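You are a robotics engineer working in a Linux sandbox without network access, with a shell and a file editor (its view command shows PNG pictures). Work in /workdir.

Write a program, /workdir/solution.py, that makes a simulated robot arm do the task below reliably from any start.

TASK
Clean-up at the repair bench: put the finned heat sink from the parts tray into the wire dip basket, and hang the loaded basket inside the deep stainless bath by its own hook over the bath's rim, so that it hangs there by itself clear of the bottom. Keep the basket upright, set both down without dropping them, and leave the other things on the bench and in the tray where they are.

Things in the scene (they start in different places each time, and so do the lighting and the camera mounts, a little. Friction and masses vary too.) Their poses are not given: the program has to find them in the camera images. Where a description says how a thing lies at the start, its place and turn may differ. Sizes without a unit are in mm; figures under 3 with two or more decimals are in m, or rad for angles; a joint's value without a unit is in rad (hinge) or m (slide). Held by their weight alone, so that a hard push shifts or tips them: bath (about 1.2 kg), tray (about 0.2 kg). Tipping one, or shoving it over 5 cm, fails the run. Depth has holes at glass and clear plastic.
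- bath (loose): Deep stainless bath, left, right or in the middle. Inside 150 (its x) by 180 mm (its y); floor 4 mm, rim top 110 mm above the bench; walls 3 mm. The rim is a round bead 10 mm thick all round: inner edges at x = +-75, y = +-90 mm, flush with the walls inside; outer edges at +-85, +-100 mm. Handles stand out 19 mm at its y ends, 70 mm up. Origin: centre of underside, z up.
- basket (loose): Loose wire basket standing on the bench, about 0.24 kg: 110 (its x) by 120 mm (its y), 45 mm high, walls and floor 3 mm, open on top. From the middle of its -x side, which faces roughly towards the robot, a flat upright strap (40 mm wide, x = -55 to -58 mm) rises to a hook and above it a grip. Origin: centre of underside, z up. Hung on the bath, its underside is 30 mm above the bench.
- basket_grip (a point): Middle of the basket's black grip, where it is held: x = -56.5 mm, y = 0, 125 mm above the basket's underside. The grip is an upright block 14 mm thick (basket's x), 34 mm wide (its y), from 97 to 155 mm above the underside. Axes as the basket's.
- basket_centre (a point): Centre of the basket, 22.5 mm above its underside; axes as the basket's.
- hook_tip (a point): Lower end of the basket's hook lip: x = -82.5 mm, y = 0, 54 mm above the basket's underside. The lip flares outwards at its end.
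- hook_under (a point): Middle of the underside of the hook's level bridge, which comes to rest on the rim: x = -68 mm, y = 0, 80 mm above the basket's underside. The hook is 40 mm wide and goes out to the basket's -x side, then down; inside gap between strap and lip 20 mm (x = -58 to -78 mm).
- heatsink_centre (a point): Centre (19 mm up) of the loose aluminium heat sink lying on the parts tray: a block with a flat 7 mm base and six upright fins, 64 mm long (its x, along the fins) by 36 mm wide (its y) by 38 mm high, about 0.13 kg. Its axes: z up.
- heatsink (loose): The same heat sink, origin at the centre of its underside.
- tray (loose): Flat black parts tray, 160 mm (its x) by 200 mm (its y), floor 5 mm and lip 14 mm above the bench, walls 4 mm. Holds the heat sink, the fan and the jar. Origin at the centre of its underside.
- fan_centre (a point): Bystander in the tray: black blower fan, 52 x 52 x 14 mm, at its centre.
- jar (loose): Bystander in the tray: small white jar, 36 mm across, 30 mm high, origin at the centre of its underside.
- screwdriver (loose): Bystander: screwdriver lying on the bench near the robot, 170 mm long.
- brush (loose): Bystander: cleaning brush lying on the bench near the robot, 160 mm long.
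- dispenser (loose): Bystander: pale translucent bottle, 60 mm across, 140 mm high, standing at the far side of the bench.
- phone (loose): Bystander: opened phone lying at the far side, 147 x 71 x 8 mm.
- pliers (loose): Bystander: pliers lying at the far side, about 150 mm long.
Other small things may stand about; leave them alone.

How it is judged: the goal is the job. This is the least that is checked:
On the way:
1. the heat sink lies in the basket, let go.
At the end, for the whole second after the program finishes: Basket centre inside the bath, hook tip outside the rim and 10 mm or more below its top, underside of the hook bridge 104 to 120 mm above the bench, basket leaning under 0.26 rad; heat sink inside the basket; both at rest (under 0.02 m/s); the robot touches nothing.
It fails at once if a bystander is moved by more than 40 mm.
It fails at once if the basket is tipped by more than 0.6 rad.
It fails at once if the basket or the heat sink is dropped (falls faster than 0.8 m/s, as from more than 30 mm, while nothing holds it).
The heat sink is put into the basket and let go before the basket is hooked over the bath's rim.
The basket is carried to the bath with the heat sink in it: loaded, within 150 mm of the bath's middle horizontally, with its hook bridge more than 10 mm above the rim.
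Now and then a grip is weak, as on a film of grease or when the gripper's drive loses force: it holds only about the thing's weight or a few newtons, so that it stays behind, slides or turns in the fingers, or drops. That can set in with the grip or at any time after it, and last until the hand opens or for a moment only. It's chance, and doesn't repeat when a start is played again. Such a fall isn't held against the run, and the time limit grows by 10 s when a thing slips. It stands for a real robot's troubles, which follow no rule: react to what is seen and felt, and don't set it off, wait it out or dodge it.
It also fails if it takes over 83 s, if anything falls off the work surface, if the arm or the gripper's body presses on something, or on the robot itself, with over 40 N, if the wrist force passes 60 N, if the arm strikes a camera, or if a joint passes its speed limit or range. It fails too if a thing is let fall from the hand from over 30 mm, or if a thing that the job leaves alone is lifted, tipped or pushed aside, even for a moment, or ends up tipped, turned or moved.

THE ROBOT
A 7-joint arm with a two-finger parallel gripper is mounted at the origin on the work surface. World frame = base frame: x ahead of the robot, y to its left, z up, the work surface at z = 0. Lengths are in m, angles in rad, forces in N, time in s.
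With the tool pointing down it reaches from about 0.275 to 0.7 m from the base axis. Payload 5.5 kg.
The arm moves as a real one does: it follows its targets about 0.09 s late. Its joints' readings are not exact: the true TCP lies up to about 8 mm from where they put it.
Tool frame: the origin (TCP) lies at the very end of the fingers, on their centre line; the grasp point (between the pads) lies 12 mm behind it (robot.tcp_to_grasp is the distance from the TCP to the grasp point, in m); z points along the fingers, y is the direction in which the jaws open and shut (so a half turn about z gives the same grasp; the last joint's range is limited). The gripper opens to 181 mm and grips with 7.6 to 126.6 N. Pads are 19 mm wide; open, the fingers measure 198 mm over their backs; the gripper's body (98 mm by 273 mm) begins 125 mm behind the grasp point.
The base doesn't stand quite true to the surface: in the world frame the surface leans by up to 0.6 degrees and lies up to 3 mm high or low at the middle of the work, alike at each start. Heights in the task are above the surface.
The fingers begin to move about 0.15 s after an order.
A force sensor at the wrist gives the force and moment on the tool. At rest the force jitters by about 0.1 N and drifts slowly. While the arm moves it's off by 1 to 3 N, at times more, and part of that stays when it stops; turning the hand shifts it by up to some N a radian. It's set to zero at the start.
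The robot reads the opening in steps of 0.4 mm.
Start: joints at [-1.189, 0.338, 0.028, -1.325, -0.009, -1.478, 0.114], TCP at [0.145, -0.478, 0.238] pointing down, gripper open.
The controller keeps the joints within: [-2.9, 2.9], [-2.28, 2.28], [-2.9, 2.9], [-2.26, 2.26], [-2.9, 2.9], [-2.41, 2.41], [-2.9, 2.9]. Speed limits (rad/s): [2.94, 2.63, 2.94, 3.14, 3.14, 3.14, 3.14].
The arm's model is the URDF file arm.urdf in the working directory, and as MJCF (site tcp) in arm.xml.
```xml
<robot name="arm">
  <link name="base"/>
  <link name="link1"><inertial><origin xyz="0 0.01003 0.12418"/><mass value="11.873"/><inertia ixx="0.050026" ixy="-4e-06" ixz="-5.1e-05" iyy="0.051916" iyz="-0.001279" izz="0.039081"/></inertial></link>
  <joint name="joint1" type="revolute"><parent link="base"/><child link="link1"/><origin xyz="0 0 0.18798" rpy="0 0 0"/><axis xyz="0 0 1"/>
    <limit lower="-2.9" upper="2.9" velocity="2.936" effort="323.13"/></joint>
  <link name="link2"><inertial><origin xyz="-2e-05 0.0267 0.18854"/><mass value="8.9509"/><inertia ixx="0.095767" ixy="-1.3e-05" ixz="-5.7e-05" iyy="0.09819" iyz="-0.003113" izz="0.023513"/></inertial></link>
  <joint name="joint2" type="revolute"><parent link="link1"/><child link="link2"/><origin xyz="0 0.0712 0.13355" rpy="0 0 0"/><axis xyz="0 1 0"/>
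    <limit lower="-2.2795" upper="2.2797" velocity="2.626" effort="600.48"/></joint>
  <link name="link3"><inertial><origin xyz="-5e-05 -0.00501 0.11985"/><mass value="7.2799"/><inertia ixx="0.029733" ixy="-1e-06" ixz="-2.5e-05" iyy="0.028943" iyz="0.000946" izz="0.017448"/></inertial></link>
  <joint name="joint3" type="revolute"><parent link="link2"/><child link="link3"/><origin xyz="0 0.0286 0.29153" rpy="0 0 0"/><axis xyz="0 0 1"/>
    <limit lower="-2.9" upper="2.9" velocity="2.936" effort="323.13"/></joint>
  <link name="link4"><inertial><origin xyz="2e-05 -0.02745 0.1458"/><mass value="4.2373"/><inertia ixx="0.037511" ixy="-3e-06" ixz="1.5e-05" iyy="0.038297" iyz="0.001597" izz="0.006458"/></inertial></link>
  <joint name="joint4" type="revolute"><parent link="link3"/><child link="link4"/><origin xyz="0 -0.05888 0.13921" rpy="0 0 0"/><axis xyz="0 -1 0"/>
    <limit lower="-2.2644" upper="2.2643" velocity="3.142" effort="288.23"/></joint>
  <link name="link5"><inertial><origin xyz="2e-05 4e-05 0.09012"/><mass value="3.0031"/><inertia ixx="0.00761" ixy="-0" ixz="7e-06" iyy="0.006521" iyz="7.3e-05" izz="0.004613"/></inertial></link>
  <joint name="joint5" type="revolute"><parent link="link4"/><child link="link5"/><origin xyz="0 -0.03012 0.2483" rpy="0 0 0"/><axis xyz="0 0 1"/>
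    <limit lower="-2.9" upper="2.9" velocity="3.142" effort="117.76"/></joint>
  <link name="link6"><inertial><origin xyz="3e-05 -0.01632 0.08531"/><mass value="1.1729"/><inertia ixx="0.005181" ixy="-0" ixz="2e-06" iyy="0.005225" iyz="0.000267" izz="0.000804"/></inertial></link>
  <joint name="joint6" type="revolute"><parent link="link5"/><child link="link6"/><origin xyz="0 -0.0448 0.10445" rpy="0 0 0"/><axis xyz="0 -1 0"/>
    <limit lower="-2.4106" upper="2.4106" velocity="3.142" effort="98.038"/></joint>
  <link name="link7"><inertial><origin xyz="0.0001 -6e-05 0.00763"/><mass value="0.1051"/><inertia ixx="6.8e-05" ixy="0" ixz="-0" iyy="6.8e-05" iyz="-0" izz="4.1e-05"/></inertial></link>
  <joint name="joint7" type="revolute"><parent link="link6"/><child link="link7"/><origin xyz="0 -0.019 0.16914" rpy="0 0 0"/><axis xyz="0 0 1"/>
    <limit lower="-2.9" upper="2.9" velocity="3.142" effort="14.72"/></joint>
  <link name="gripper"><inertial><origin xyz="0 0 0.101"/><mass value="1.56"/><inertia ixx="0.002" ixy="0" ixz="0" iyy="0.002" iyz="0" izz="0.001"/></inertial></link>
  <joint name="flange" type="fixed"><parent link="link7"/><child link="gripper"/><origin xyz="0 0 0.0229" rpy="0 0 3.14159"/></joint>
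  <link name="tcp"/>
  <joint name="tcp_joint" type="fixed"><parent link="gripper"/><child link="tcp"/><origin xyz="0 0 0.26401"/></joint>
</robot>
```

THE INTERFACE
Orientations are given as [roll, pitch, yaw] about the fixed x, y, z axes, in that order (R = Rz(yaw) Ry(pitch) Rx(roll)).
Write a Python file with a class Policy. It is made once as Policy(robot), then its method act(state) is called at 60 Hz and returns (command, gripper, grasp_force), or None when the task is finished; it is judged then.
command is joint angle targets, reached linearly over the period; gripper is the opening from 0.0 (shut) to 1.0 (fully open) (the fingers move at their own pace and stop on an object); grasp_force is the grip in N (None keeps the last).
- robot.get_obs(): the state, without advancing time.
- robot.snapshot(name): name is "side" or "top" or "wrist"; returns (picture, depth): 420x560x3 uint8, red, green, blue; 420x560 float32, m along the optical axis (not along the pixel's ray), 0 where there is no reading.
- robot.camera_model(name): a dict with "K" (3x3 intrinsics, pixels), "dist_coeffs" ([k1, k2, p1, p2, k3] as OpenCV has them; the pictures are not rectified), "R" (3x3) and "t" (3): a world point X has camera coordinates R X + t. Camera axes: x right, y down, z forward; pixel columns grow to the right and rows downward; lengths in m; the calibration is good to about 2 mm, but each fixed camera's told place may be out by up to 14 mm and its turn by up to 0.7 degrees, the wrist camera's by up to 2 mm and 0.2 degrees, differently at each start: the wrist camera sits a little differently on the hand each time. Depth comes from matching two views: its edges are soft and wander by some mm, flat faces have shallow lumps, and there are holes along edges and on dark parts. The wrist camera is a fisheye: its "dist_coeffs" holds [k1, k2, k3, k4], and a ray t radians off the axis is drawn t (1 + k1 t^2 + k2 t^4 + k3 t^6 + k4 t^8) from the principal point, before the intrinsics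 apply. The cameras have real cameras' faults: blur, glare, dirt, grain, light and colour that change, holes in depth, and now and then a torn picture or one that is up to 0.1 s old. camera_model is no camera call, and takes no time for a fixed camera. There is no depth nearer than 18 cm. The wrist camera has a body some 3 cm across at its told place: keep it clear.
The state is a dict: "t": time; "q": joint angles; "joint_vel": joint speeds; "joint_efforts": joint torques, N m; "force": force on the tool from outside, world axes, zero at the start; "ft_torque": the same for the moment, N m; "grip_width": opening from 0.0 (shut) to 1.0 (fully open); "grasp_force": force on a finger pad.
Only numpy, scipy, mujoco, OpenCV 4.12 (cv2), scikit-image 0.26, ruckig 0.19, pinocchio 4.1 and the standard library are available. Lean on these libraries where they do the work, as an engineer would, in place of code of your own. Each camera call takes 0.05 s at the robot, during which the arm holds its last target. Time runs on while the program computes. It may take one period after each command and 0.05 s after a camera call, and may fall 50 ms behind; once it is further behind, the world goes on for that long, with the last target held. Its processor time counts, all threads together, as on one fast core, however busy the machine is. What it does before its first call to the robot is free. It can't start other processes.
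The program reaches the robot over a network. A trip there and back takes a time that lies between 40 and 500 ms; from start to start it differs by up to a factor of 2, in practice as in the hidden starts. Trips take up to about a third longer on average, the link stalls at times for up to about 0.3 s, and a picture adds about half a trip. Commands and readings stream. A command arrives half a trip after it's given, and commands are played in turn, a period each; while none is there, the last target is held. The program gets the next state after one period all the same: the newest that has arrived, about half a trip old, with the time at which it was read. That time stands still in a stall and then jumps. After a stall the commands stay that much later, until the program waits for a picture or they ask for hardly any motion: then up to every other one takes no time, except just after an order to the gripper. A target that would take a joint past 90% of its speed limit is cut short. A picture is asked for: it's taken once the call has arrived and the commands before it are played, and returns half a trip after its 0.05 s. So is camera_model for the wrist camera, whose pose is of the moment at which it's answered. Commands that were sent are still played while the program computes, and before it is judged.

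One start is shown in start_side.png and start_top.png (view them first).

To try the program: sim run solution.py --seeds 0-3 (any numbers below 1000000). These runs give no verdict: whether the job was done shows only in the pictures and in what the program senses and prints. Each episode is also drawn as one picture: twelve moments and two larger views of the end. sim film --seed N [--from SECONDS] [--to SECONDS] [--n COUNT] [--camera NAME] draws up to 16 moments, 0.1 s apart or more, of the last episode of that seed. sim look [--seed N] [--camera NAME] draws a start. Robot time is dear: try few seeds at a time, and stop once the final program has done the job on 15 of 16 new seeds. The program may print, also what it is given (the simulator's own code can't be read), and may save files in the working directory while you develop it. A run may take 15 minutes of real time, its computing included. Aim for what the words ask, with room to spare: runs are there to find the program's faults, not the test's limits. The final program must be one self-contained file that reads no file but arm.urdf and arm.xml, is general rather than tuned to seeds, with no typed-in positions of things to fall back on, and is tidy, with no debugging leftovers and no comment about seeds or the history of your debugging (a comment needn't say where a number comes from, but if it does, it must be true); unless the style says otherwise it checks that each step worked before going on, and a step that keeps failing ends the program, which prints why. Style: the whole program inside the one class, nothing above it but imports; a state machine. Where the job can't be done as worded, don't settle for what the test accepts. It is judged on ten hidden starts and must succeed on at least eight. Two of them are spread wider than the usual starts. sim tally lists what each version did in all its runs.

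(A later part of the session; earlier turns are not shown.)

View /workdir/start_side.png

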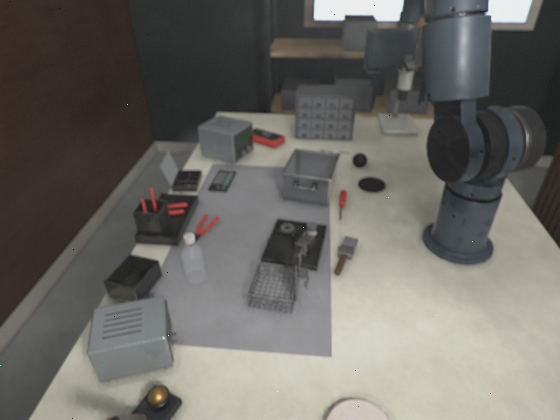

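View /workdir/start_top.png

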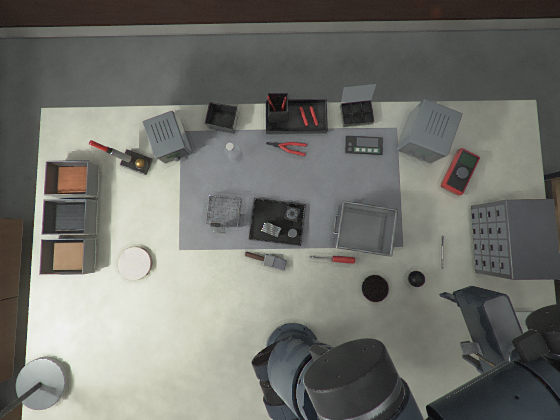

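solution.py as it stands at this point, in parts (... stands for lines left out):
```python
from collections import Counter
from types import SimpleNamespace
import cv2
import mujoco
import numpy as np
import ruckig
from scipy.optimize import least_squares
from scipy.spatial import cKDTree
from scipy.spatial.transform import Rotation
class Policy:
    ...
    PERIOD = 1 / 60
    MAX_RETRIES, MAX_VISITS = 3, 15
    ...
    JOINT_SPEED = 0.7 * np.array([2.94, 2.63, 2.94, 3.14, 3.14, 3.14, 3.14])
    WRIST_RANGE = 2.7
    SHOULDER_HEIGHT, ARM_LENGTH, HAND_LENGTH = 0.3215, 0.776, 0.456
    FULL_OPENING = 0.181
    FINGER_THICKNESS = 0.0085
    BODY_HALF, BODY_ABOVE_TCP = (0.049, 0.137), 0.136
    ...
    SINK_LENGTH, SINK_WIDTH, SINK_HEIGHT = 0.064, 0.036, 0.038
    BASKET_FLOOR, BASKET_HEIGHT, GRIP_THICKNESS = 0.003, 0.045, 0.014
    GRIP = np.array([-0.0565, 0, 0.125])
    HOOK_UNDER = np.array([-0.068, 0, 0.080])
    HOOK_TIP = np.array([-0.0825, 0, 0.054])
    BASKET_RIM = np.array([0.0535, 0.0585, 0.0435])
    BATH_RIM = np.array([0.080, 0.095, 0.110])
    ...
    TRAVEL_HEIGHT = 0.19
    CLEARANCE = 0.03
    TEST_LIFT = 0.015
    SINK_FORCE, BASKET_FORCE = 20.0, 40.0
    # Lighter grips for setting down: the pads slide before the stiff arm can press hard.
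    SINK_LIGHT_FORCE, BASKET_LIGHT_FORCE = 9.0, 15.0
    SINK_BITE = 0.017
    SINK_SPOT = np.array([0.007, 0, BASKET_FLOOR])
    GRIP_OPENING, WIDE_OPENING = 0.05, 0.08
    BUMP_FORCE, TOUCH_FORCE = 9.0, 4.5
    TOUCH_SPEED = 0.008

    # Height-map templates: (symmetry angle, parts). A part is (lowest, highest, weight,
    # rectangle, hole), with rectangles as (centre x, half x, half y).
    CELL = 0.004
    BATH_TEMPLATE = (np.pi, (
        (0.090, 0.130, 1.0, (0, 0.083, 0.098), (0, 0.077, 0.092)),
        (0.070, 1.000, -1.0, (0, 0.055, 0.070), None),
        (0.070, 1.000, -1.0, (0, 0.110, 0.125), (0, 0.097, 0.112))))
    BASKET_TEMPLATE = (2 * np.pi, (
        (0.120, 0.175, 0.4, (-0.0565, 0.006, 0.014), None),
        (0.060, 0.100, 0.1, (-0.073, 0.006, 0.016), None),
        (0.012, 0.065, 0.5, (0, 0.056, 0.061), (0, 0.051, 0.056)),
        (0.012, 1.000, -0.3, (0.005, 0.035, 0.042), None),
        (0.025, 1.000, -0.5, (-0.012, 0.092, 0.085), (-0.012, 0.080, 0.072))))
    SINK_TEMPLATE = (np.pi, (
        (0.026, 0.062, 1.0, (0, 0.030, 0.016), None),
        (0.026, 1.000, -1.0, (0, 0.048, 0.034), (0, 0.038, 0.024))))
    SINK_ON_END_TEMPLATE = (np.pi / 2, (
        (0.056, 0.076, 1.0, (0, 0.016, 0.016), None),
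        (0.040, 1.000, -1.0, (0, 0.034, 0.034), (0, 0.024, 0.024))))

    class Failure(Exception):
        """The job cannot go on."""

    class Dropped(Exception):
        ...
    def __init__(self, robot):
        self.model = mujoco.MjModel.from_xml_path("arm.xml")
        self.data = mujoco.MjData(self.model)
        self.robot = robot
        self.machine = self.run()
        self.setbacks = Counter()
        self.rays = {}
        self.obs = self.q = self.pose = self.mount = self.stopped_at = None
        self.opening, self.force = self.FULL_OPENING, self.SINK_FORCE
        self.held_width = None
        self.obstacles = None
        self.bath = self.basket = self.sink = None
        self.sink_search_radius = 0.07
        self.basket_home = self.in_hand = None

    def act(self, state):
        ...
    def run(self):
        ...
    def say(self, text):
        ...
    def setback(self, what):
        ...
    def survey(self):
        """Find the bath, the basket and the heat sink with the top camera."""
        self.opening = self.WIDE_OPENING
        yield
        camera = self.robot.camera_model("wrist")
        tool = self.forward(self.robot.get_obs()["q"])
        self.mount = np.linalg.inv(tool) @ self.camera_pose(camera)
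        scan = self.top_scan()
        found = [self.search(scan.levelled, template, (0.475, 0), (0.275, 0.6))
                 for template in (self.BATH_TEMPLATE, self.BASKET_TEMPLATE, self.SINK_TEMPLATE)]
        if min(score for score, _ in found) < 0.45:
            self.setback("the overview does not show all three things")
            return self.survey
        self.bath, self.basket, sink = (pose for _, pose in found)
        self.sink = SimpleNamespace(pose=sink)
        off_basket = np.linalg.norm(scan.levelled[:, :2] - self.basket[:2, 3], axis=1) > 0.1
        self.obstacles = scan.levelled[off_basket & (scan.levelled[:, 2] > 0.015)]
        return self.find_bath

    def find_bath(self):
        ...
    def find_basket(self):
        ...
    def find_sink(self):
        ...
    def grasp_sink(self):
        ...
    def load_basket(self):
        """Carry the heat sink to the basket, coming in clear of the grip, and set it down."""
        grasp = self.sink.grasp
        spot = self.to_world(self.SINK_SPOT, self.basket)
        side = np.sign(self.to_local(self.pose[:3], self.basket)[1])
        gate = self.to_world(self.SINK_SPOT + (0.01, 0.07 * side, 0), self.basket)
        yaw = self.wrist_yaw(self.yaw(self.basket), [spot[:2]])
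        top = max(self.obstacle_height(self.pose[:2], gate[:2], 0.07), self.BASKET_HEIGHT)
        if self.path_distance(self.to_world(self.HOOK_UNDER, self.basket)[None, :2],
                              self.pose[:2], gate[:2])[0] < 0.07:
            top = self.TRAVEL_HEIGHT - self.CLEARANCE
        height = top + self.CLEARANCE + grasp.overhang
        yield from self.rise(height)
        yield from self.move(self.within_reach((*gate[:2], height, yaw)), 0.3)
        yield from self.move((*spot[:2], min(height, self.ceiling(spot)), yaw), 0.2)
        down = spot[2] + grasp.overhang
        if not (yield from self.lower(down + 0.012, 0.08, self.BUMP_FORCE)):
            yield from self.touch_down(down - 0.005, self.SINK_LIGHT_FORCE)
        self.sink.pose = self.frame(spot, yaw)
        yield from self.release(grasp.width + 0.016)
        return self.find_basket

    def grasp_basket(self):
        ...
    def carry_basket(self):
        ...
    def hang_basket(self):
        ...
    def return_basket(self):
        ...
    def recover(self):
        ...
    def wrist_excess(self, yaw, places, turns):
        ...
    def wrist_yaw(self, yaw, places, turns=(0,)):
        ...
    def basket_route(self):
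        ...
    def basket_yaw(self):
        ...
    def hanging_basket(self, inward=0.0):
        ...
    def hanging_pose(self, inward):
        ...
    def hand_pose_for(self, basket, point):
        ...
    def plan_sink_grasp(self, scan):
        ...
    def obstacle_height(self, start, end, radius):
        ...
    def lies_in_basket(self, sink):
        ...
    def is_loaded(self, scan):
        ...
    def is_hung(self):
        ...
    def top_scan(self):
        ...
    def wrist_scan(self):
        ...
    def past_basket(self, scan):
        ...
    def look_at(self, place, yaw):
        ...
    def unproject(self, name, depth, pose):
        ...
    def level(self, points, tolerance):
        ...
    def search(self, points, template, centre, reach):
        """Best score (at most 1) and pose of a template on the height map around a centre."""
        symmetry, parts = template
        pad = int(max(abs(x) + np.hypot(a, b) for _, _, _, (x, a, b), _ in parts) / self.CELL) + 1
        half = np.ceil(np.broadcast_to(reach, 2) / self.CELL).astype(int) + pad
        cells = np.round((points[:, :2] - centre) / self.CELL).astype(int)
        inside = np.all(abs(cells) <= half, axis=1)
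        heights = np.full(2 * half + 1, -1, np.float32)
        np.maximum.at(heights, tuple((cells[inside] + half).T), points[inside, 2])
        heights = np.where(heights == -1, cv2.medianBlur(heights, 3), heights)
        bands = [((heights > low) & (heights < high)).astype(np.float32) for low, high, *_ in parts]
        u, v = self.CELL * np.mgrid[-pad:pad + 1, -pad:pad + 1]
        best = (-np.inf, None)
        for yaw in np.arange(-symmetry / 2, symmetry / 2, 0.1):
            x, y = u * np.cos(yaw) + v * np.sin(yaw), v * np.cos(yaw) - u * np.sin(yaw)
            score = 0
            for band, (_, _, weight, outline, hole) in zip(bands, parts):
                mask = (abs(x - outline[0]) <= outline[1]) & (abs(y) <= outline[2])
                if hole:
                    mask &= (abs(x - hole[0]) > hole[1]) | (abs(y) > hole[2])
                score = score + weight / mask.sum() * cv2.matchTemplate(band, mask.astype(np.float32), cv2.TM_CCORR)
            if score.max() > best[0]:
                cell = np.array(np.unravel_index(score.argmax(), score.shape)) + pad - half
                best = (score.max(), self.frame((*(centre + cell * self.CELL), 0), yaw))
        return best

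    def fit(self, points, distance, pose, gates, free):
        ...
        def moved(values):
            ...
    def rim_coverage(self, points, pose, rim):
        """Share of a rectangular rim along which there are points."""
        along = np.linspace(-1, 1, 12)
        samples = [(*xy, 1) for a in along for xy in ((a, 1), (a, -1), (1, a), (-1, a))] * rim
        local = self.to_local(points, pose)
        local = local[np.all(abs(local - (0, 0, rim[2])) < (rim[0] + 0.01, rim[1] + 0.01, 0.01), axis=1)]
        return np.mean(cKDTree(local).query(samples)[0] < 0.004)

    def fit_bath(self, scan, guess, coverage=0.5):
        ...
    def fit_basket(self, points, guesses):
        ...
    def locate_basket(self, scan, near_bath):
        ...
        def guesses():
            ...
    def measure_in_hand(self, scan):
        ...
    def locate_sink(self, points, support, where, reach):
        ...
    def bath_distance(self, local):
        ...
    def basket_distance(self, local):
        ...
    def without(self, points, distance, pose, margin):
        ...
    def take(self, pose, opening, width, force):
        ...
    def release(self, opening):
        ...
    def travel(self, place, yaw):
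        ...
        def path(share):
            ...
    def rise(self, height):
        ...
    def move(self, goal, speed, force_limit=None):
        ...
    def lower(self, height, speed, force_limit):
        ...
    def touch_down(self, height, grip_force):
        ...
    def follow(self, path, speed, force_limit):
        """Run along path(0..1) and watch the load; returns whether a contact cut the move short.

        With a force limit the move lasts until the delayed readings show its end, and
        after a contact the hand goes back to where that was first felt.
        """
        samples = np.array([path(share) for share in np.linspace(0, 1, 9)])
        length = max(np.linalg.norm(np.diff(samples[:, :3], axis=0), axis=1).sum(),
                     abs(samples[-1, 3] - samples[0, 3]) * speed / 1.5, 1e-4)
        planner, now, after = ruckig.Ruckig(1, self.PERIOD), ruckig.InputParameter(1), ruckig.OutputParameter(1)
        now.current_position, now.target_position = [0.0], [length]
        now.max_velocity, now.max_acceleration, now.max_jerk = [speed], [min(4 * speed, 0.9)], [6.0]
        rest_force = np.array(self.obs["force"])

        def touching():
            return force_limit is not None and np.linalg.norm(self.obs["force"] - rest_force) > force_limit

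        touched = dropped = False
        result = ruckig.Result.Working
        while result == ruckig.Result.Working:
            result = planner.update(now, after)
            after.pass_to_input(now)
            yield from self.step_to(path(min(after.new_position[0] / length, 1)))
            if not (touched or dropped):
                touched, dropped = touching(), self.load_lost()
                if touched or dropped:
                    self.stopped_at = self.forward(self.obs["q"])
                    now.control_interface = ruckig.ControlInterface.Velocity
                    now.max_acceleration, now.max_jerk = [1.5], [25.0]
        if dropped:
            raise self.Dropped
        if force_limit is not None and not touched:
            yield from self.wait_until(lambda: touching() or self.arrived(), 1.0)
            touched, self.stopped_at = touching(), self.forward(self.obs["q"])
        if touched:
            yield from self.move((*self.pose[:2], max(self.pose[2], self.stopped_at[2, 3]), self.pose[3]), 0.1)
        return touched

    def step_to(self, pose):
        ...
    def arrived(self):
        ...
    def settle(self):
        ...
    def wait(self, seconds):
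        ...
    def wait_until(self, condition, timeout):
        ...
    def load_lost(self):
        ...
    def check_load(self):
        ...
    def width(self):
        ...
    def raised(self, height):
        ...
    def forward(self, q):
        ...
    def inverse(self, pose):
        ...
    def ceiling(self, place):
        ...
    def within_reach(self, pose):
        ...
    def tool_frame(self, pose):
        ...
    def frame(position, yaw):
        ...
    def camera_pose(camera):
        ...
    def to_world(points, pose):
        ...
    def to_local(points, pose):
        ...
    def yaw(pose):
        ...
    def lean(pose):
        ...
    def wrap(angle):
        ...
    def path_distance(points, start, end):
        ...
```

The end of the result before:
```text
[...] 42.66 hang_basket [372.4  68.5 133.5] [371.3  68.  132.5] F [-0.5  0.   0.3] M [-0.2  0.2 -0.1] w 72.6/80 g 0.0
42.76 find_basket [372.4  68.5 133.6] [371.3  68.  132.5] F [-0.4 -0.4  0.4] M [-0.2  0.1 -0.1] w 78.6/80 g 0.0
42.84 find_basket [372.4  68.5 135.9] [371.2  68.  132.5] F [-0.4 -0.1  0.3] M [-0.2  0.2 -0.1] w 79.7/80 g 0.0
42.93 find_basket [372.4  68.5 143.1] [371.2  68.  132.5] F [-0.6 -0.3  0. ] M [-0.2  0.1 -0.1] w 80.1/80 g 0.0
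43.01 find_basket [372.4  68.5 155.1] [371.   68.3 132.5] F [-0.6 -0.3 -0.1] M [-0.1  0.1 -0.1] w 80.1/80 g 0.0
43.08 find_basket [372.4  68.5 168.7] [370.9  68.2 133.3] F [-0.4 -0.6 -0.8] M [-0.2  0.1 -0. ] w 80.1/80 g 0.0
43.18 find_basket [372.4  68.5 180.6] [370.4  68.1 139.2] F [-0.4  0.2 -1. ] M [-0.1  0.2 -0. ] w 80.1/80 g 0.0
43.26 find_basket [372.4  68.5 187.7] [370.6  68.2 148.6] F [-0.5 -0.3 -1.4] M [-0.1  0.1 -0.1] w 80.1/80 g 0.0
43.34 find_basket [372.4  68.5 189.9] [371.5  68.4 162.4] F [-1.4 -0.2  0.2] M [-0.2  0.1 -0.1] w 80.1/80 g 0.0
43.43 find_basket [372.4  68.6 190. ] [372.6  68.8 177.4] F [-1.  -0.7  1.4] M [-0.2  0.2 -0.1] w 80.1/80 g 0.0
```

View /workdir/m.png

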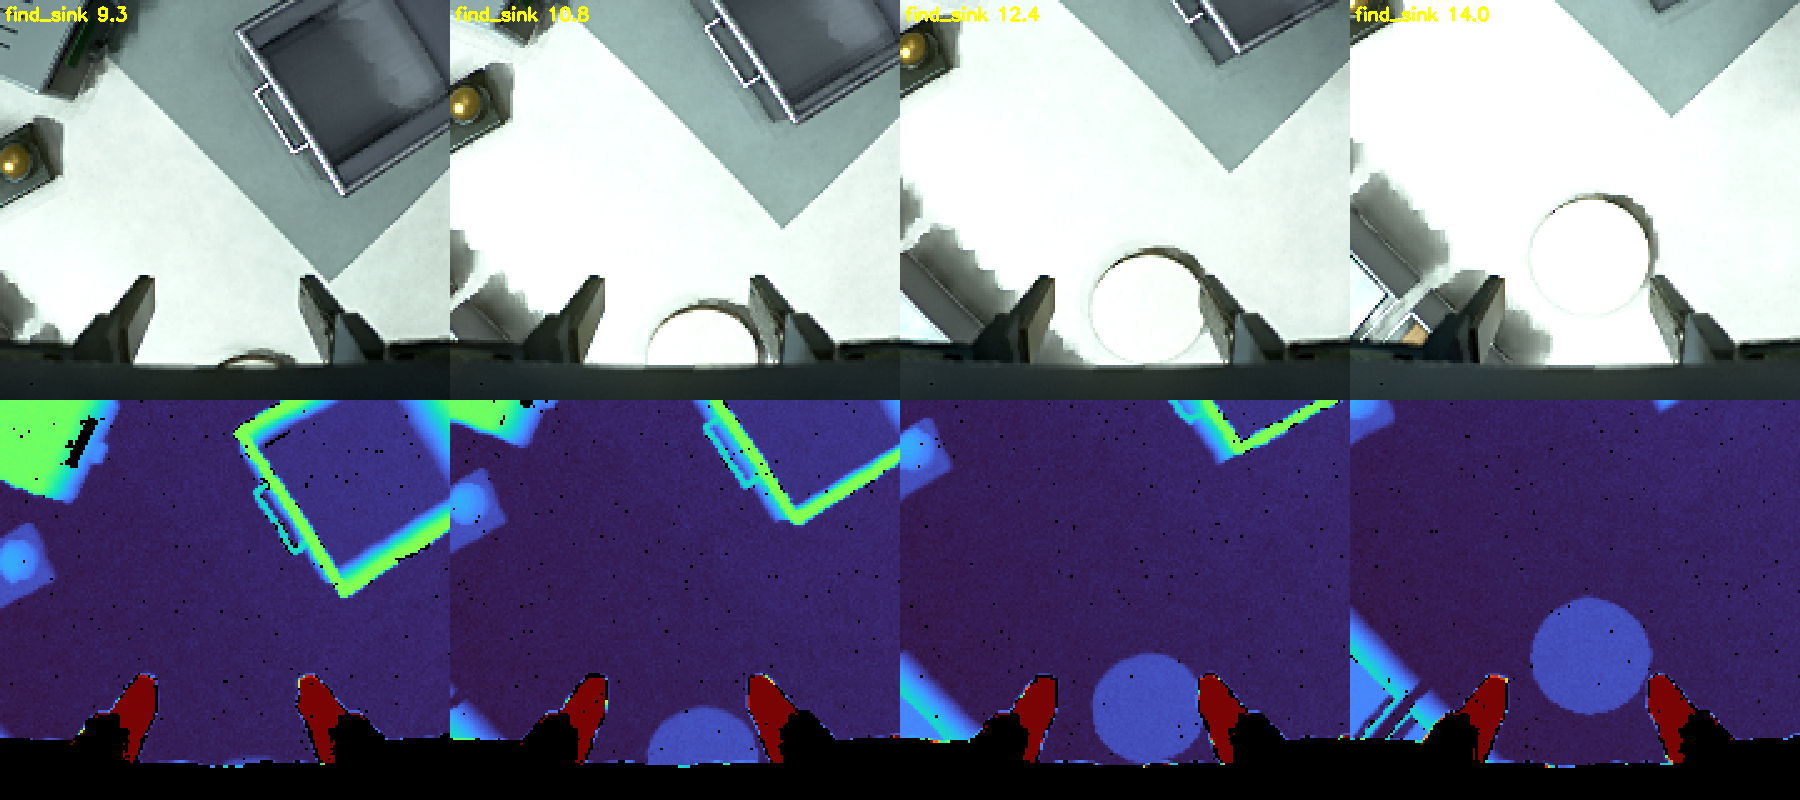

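```bash
cd /workdir; cat > dev/probe2.py <<'E'
import numpy as np, pickle, time
class Policy:
    def __init__(s, robot): s.r=robot
    def act(s, st):
        D=dict(top=[s.r.snapshot('top') for _ in range(2)],m=s.r.camera_model('top'))
        k=int(D['top'][0][1].sum()*7)%1000000
        pickle.dump(D,open('data/t_%06d.pkl'%k,'wb')); print(k,s.r.get_obs()['t'])
E
sim run dev/probe2.py --seeds 4-33 | grep -E '^    [0-9]' | tee data/tops.txt | tr '\n' ';'
cat > dev/tops.py <<'E'
import sys,pickle,glob,time;sys.path.insert(0,'.')
from solution import *
np.set_printoptions(precision=3,suppress=True,linewidth=170)
T=[]
for n,l in enumerate(open('data/tops.txt')):
    D=pickle.load(open('data/t_%06d.pkl'%int(l.split()[0]),'rb'))
    class R:
        def camera_model(_,n): return D['m']
        def snapshot(_,n): return D['top'][0]
    s=Policy(R());scan=s.top_scan()
    H=np.zeros((110,290),'f4');P=scan.levelled;ij=((np.array([.78,.58])-P[:,:2])/.004).astype(int);k=(ij>=0).all(1)&(ij<H.shape).all(1);np.maximum.at(H,tuple(ij[k].T),P[k,2]+.01)
    h=cv2.applyColorMap(np.clip(H/.07*255,0,255).astype('u1'),cv2.COLORMAP_TURBO);h=cv2.resize(h,None,fx=2,fy=2,interpolation=0);cv2.putText(h,str(n+4),(5,20),0,.7,(255,255,255),2);T.append(h)
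cv2.imwrite('m.png',np.vstack([np.hstack(T[i:i+3]) for i in range(0,30,3)]))
E
python dev/tops.py
```

View /workdir/m.png

```text
    276324 0.475;    192508 0.5083;    962722 0.475;    199285 0.3417;    951783 0.3583;    266608 0.3667;    221932 0.3417;    215726 0.4167;    196044 0.3583;    145877 0.4333;    118514 0.35;    213322 0.3417;    283074 0.3667;    206373 0.525;    46519 0.4333;    246991 0.575;    214875 0.5583;    8477 0.3667;    194547 0.4667;    170022 0.475;    203973 0.475;    994944 0.4;    158018 0.425;    102546 0.5583;    218063 0.3417;    212245 0.3667;    221603 0.5;    267407 0.3417;    168976 0.5083;    152899 0.4167;
```

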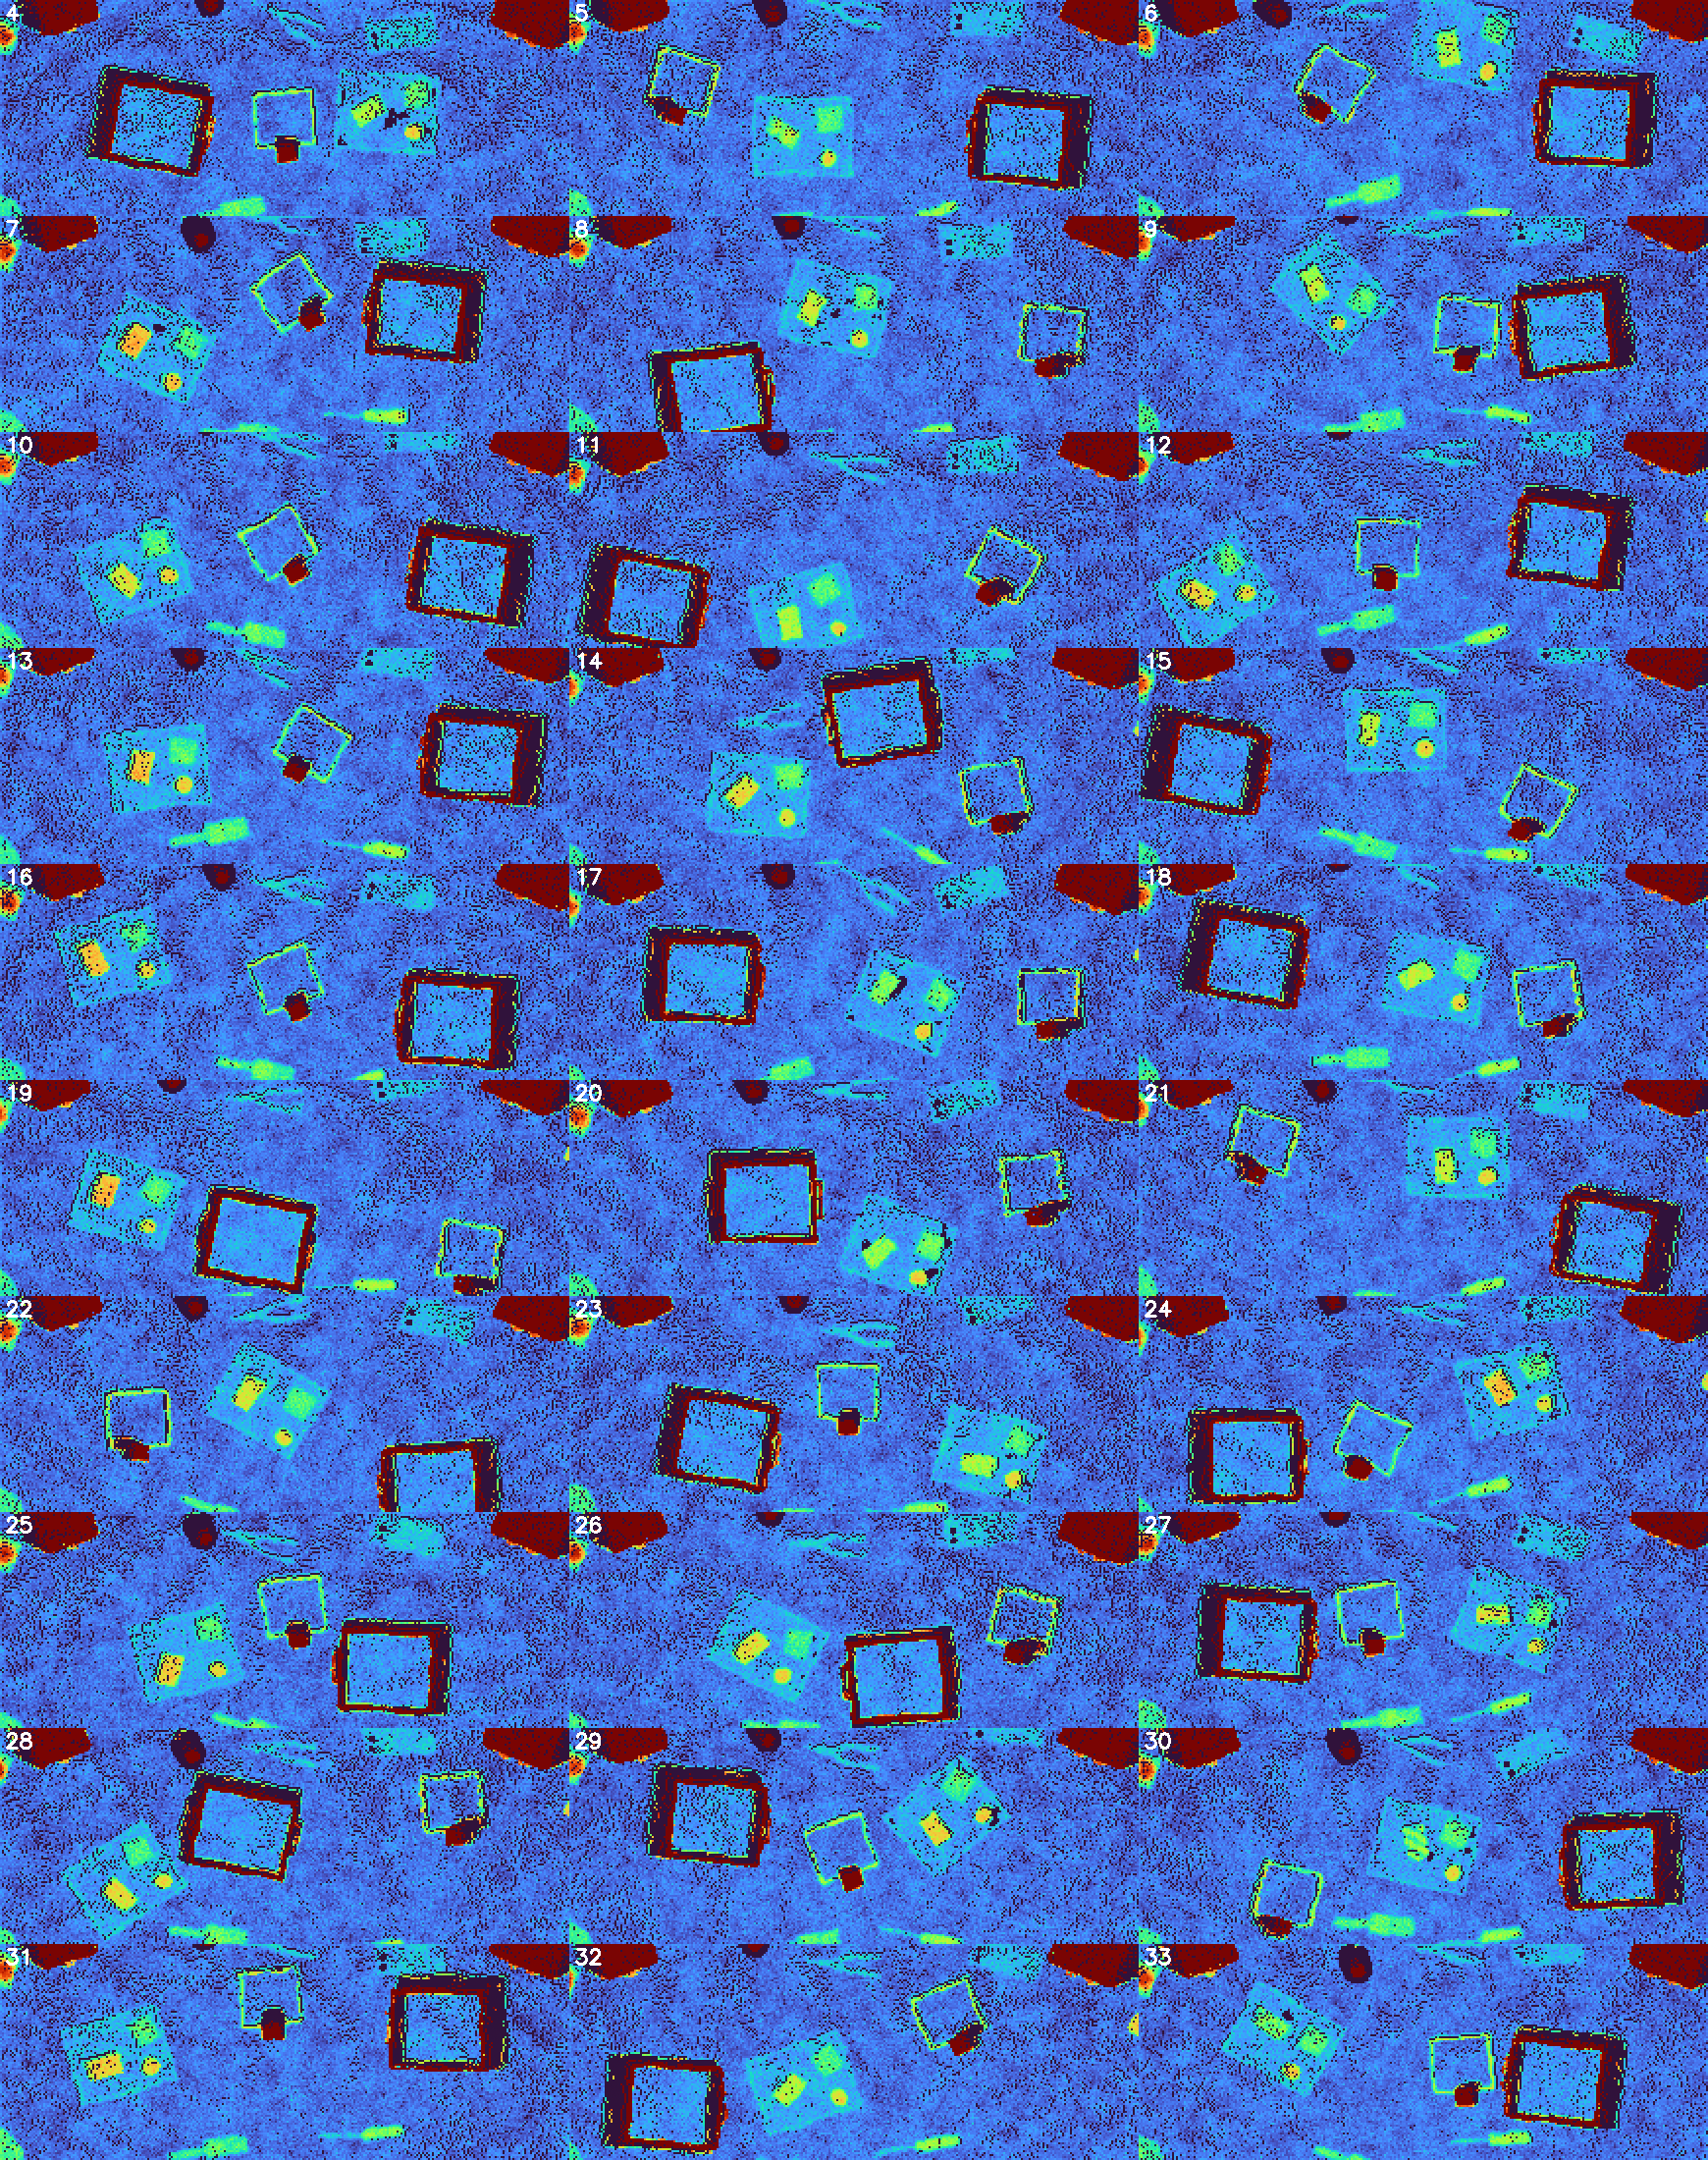

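```bash
cd /workdir; head -12 dev/ed1.py | sed -n '1,9p' > dev/edlib.py; cat dev/edlib.py; cat > dev/ed2.py <<'E'
exec(open('/workdir/dev/edlib.py').read())
rep("""    SINK_TEMPLATE = (np.pi, (
        (0.026, 0.062, 1.0, (0, 0.030, 0.016), None),
        (0.026, 1.000, -1.0, (0, 0.048, 0.034), (0, 0.038, 0.024))))
""","""    TRAY_TEMPLATE = (np.pi, (
        (0.003, 0.050, 1.0, (0, 0.078, 0.098), None),
        (0.014, 0.050, 1.0, (0, 0.070, 0.090), None),
        (0.060, 1.000, -3.0, (0, 0.078, 0.098), None),
        (0.004, 0.050, -0.7, (0, 0.104, 0.124), (0, 0.088, 0.108))))
    SINK_TEMPLATE = (np.pi, (
        (0.022, 0.062, 1.0, (0, 0.030, 0.016), None),
        (0.024, 1.000, -1.0, (0, 0.048, 0.034), (0, 0.038, 0.024))))
""")
rep("self.BASKET_TEMPLATE, self.SINK_TEMPLATE)]","self.BASKET_TEMPLATE, self.TRAY_TEMPLATE)]")
rep("""        self.bath, self.basket, sink = (pose for _, pose in found)
        self.sink = SimpleNamespace(pose=sink)
""","""        self.bath, self.basket, tray = (pose for _, pose in found)
        self.sink = SimpleNamespace(pose=self.search(scan.levelled, self.SINK_TEMPLATE, tray[:2, 3], 0.07)[1])
""")
rep('"""Find the bath, the basket and the heat sink with the top camera."""','"""Find the bath, the basket, the tray and the heat sink in it with the top camera."""')
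rep("self.sink_search_radius = 0.07","self.sink_search_radius = 0.14")
rep("Best score (at most 1) and pose","Best score and pose")
rep("9.0, 15.0","9.0, 12.0");rep("TOUCH_SPEED = 0.008","TOUCH_SPEED = 0.006")
rep("max(self.pose[2], self.stopped_at[2, 3]), self.pose[3]), 0.1)","max(self.pose[2], self.stopped_at[2, 3] + 0.0005), self.pose[3]), 0.1)")
rep("down + 0.012, 0.08","down + 0.008, 0.08")
rep("""        return np.mean(cKDTree(local).query(samples)[0] < 0.004)""","""        flatten = (1, 1, 0.4)
        return np.mean(cKDTree(local * flatten).query(samples * flatten)[0] < 0.004)""")
open('/workdir/solution.py','w').write(s)
E
python dev/ed2.py; cat > dev/tops2.py <<'E'
import sys,pickle,glob,time;sys.path.insert(0,'.')
from solution import *
np.set_printoptions(precision=3,suppress=True,linewidth=170)
for n,l in enumerate(open('data/tops.txt')):
  D=pickle.load(open('data/t_%06d.pkl'%int(l.split()[0]),'rb'))
  for j in (0,1):
    class R:
        def camera_model(_,n): return D['m']
        def snapshot(_,n): return D['top'][j]
    s=Policy(R());scan=s.top_scan();o=[]
    for t in (s.BATH_TEMPLATE,s.BASKET_TEMPLATE,s.TRAY_TEMPLATE):
        sc,p=s.search(scan.levelled,t,(.475,0),(.275,.6));P=scan.levelled
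        s2=s.search(P[np.linalg.norm(P[:,:2]-p[:2,3],axis=1)>.11],t,(.475,0),(.275,.6))[0] if j==0 else 0
        o.append('%.2f/%.2f %s %5.2f'%(sc,s2,p[:2,3],s.yaw(p)))
    sc,q=s.search(P,s.SINK_TEMPLATE,p[:2,3],.07)
    print(n+4,' | '.join(o),'| %.2f'%sc,s.to_local(q[:3,3],p)[:2])
E
python dev/tops2.py
```

```text
import re
s=open('/workdir/solution.py').read()
def rep(a,b):
    global s
    assert s.count(a)==1,(s.count(a),a)
    s=s.replace(a,b)
def method(name,text):
    global s
    m=re.search(r'    def %s\(.*?(?=\n    def |\n    # ---|\n    @static)'%name,s,re.S); s=s[:m.start()]+text.strip('\n')+'\n'+s[m.end():]
4 0.78/0.16 [0.519 0.256] -0.17 | 0.85/0.37 [0.535 0.   ]  0.06 | 1.01/0.86 [ 0.551 -0.208] -0.07 | 0.79 [-0.003  0.04 ]
4 0.77/0.00 [0.519 0.256] -0.17 | 0.84/0.00 [0.535 0.   ]  0.06 | 1.04/0.00 [ 0.551 -0.212] -0.07 | 0.77 [0.001 0.044]
5 0.71/0.18 [ 0.487 -0.336] -0.07 | 0.73/0.38 [0.611 0.348] -0.24 | 1.05/0.94 [0.503 0.104]  0.03 | 0.59 [0.005 0.036]
5 0.62/0.00 [ 0.487 -0.332] -0.07 | 0.70/0.00 [0.607 0.348] -0.24 | 1.03/0.00 [0.503 0.108]  0.03 | 0.55 [0.009 0.036]
6 0.75/0.20 [ 0.527 -0.328] -0.07 | 0.75/0.38 [0.611 0.18 ] -0.54 | 1.03/0.92 [ 0.691 -0.084] -0.17 | 0.85 [-0.017  0.029]
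6 0.77/0.00 [ 0.531 -0.328] -0.07 | 0.76/0.00 [0.611 0.18 ] -0.54 | 1.05/0.00 [ 0.691 -0.084] -0.17 | 0.85 [-0.017  0.029]
7 0.71/0.17 [ 0.571 -0.268] -0.07 | 0.80/0.40 [ 0.623 -0.016]  0.56 | 1.09/0.94 [0.511 0.26 ] -0.37 | 1.00 [-0.001  0.047]
7 0.69/0.00 [ 0.571 -0.268] -0.07 | 0.81/0.00 [ 0.623 -0.012]  0.66 | 1.06/0.00 [0.511 0.26 ] -0.47 | 1.00 [-0.009  0.045]
8 0.82/0.21 [0.419 0.272]  0.13 | 0.71/0.41 [ 0.539 -0.4  ] -0.14 | 1.03/0.93 [0.591 0.04 ] -0.27 | 0.97 [-0.013  0.046]
8 0.86/0.00 [0.419 0.272]  0.13 | 0.76/0.00 [ 0.535 -0.4  ] -0.14 | 1.03/0.00 [0.591 0.04 ] -0.17 | 0.98 [-0.008  0.047]
9 0.79/0.18 [ 0.543 -0.284]  0.13 | 0.74/0.40 [ 0.547 -0.088] -0.14 | 1.07/0.92 [0.623 0.188] -0.77 | 0.90 [-0.011  0.04 ]
9 0.86/0.00 [ 0.543 -0.284]  0.13 | 0.70/0.00 [ 0.551 -0.088] -0.14 | 1.08/0.00 [0.619 0.188] -0.77 | 0.84 [-0.008  0.037]
10 0.76/0.17 [ 0.487 -0.356] -0.17 | 0.79/0.38 [0.551 0.012]  0.56 | 1.08/0.93 [0.499 0.308]  0.43 | 0.97 [-0.012  0.023]
10 0.73/0.00 [ 0.487 -0.356] -0.17 | 0.80/0.00 [0.551 0.012]  0.56 | 1.11/0.00 [0.495 0.308]  0.33 | 0.99 [-0.01  0.02]
11 0.74/0.15 [0.431 0.404] -0.17 | 0.77/0.40 [ 0.507 -0.304] -0.54 | 1.04/0.70 [0.411 0.1  ]  0.23 | 0.91 [-0.012  0.036]
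11 0.79/0.00 [0.435 0.404] -0.17 | 0.76/0.00 [ 0.507 -0.304] -0.54 | 1.07/0.00 [0.411 0.1  ]  0.33 | 0.80 [-0.009  0.037]
12 0.69/0.14 [ 0.555 -0.28 ] -0.17 | 0.82/0.38 [0.543 0.072] -0.04 | 1.09/0.75 [0.451 0.424]  0.53 | 0.98 [0.016 0.028]
12 0.66/0.00 [ 0.551 -0.28 ] -0.17 | 0.82/0.00 [0.543 0.076] -0.04 | 1.09/0.00 [0.451 0.424]  0.63 | 0.98 [0.019 0.026]
13 0.74/0.20 [ 0.551 -0.38 ] -0.07 | 0.77/0.41 [ 0.583 -0.056] -0.54 | 1.11/0.90 [0.535 0.256]  0.13 | 0.98 [0.008 0.031]
13 0.69/0.00 [ 0.551 -0.38 ] -0.07 | 0.81/0.00 [ 0.583 -0.056] -0.54 | 1.10/0.00 [0.535 0.256]  0.13 | 0.99 [0.009 0.035]
14 0.66/0.16 [ 0.631 -0.052]  0.23 | 0.72/0.41 [ 0.487 -0.288]  0.16 | 1.10/0.91 [0.479 0.196] -0.07 | 1.00 [0.006 0.032]
14 0.70/0.00 [ 0.631 -0.052]  0.13 | 0.71/0.00 [ 0.487 -0.288]  0.16 | 1.11/0.00 [0.479 0.192] -0.07 | 1.00 [0.006 0.032]
15 0.73/0.19 [0.535 0.42 ] -0.17 | 0.75/0.43 [ 0.463 -0.228] -0.54 | 1.02/0.90 [0.611 0.06 ]  0.03 | 0.85 [0.005 0.048]
15 0.77/0.00 [0.535 0.42 ] -0.17 | 0.80/0.00 [ 0.467 -0.232] -0.54 | 1.02/0.00 [0.611 0.06 ]  0.03 | 0.87 [0.005 0.048]
16 0.89/0.25 [ 0.459 -0.332] -0.07 | 0.73/0.41 [ 0.543 -0.004]  0.36 | 1.03/0.87 [0.591 0.348]  0.23 | 1.00 [0.005 0.04 ]
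16 0.82/0.00 [ 0.459 -0.332] -0.07 | 0.79/0.00 [ 0.543 -0.004]  0.36 | 1.07/0.00 [0.591 0.352]  0.23 | 1.00 [0.004 0.036]
17 0.79/0.19 [0.543 0.292] -0.07 | 0.69/0.42 [ 0.507 -0.396] -0.04 | 1.02/0.94 [ 0.499 -0.108] -0.37 | 0.44 [-0.039 -0.054]
17 0.83/0.00 [0.543 0.292] -0.07 | 0.79/0.00 [ 0.507 -0.396] -0.04 | 1.02/0.00 [ 0.499 -0.104] -0.37 | 0.43 [-0.048 -0.053]
18 0.71/0.18 [0.583 0.34 ] -0.17 | 0.72/0.37 [ 0.511 -0.252]  0.16 | 1.05/0.86 [ 0.547 -0.024] -0.17 | 0.87 [-0.003  0.04 ]
18 0.77/0.00 [0.579 0.34 ] -0.17 | 0.78/0.00 [ 0.511 -0.252]  0.16 | 1.08/0.00 [ 0.547 -0.028] -0.17 | 0.88 [0.    0.045]
19 0.85/0.23 [0.451 0.056] -0.17 | 0.72/0.40 [ 0.427 -0.376] -0.14 | 1.08/0.87 [0.535 0.32 ] -0.27 | 0.99 [0.008 0.048]
19 0.84/0.00 [0.451 0.056] -0.17 | 0.76/0.00 [ 0.427 -0.376] -0.14 | 1.06/0.00 [0.535 0.324] -0.27 | 1.00 [0.009 0.044]
20 0.69/0.17 [0.531 0.172]  0.03 | 0.73/0.39 [ 0.567 -0.364]  0.06 | 1.01/0.95 [ 0.435 -0.092] -0.37 | 0.73 [-0.018  0.036]
20 0.69/0.00 [0.531 0.172]  0.03 | 0.67/0.00 [ 0.567 -0.364]  0.06 | 1.04/0.00 [ 0.439 -0.088] -0.37 | 0.63 [-0.021  0.031]
21 0.78/0.19 [ 0.451 -0.368] -0.17 | 0.72/0.41 [0.655 0.324] -0.24 | 1.07/0.93 [ 0.623 -0.068]  0.03 | 0.92 [-0.019  0.025]
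21 0.80/0.00 [ 0.451 -0.368] -0.17 | 0.77/0.00 [0.655 0.324] -0.24 | 1.07/0.00 [ 0.619 -0.068] -0.07 | 0.89 [-0.018  0.023]
22 0.74/0.19 [ 0.387 -0.3  ]  0.03 | 0.69/0.40 [0.527 0.3  ]  0.06 | 1.10/0.87 [0.567 0.036] -0.57 | 0.98 [-0.009  0.037]
22 0.80/0.00 [ 0.387 -0.3  ]  0.03 | 0.75/0.00 [0.527 0.296]  0.06 | 1.12/0.00 [0.571 0.032] -0.57 | 0.99 [-0.015  0.038]
23 0.81/0.19 [0.483 0.26 ] -0.17 | 0.67/0.40 [0.579 0.012]  0.06 | 1.10/0.92 [ 0.459 -0.276] -0.27 | 0.88 [-0.03   0.017]
23 0.78/0.00 [0.483 0.26 ] -0.17 | 0.72/0.00 [0.579 0.016]  0.06 | 1.09/0.00 [ 0.459 -0.276] -0.27 | 0.90 [-0.03   0.017]
24 0.74/0.18 [0.447 0.34 ]  0.03 | 0.82/0.40 [0.491 0.104] -0.44 | 1.08/0.95 [ 0.587 -0.18 ]  0.23 | 0.98 [0.009 0.022]
24 0.76/0.00 [0.447 0.34 ]  0.03 | 0.83/0.00 [0.491 0.104] -0.44 | 1.07/0.00 [ 0.587 -0.18 ]  0.23 | 0.98 [0.009 0.022]
25 0.70/0.17 [ 0.455 -0.208] -0.07 | 0.72/0.36 [ 0.583 -0.02 ]  0.06 | 1.13/0.89 [0.491 0.204]  0.23 | 0.98 [-0.025  0.035]
25 0.75/0.00 [ 0.459 -0.208] -0.07 | 0.74/0.00 [ 0.587 -0.016]  0.16 | 1.10/0.00 [0.491 0.204]  0.23 | 0.99 [-0.024  0.038]
26 0.76/0.17 [ 0.439 -0.088]  0.03 | 0.76/0.40 [ 0.555 -0.34 ] -0.24 | 1.08/0.88 [0.507 0.176] -0.47 | 0.99 [-0.018  0.027]
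26 0.72/0.00 [ 0.439 -0.088]  0.03 | 0.75/0.00 [ 0.555 -0.34 ] -0.24 | 1.08/0.00 [0.507 0.176] -0.47 | 1.00 [-0.018  0.027]
27 0.79/0.21 [0.523 0.32 ] -0.07 | 0.79/0.40 [0.571 0.108]  0.16 | 1.03/0.94 [ 0.563 -0.176] -0.37 | 0.87 [-0.006  0.036]
27 0.77/0.00 [0.523 0.32 ] -0.07 | 0.83/0.00 [0.571 0.108]  0.16 | 1.05/0.00 [ 0.563 -0.176] -0.37 | 0.91 [-0.006  0.036]
28 0.72/0.18 [0.567 0.084] -0.17 | 0.76/0.40 [ 0.627 -0.34 ]  0.06 | 1.05/0.89 [0.471 0.328]  0.63 | 1.00 [-0.021  0.025]
28 0.78/0.00 [0.567 0.084] -0.17 | 0.75/0.00 [ 0.627 -0.34 ]  0.06 | 1.06/0.00 [0.467 0.328]  0.63 | 1.00 [-0.02  0.02]
29 0.70/0.20 [0.587 0.28 ] -0.07 | 0.81/0.40 [0.535 0.028]  0.36 | 1.04/0.91 [ 0.599 -0.192]  0.73 | 0.98 [-0.002  0.04 ]
29 0.72/0.00 [0.587 0.28 ] -0.07 | 0.83/0.00 [0.535 0.028]  0.36 | 1.00/0.00 [ 0.599 -0.192]  0.73 | 0.99 [-0.005  0.037]
30 0.78/0.21 [ 0.499 -0.384]  0.03 | 0.74/0.43 [0.443 0.276] -0.24 | 1.05/0.95 [ 0.539 -0.004] -0.17 | 0.45 [-0.051 -0.057]
30 0.76/0.00 [ 0.499 -0.38 ]  0.03 | 0.75/0.00 [0.443 0.276] -0.24 | 1.07/0.00 [ 0.543 -0.004] -0.17 | 0.45 [-0.037 -0.067]
31 0.66/0.20 [ 0.603 -0.312] -0.07 | 0.78/0.39 [0.667 0.028]  0.06 | 1.13/0.92 [0.555 0.336]  0.23 | 1.00 [-0.017  0.033]
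31 0.63/0.00 [ 0.603 -0.312]  0.03 | 0.77/0.00 [0.667 0.028]  0.06 | 1.10/0.00 [0.555 0.336]  0.23 | 0.98 [-0.021  0.034]
32 0.81/0.20 [0.451 0.368] -0.07 | 0.86/0.40 [ 0.635 -0.192]  0.36 | 1.10/0.89 [0.495 0.104]  0.33 | 0.94 [-0.002  0.03 ]
32 0.83/0.00 [0.451 0.368] -0.07 | 0.82/0.00 [ 0.635 -0.192]  0.36 | 1.10/0.00 [0.495 0.104]  0.33 | 0.96 [-0.004  0.027]
33 0.73/0.16 [ 0.499 -0.268] -0.07 | 0.82/0.41 [ 0.535 -0.076]  0.06 | 1.10/0.95 [0.587 0.288] -0.47 | 0.37 [-0.057 -0.047]
33 0.73/0.00 [ 0.499 -0.268] -0.07 | 0.84/0.00 [ 0.535 -0.076]  0.06 | 1.04/0.00 [0.587 0.288] -0.47 | 0.37 [-0.05  -0.052]
```

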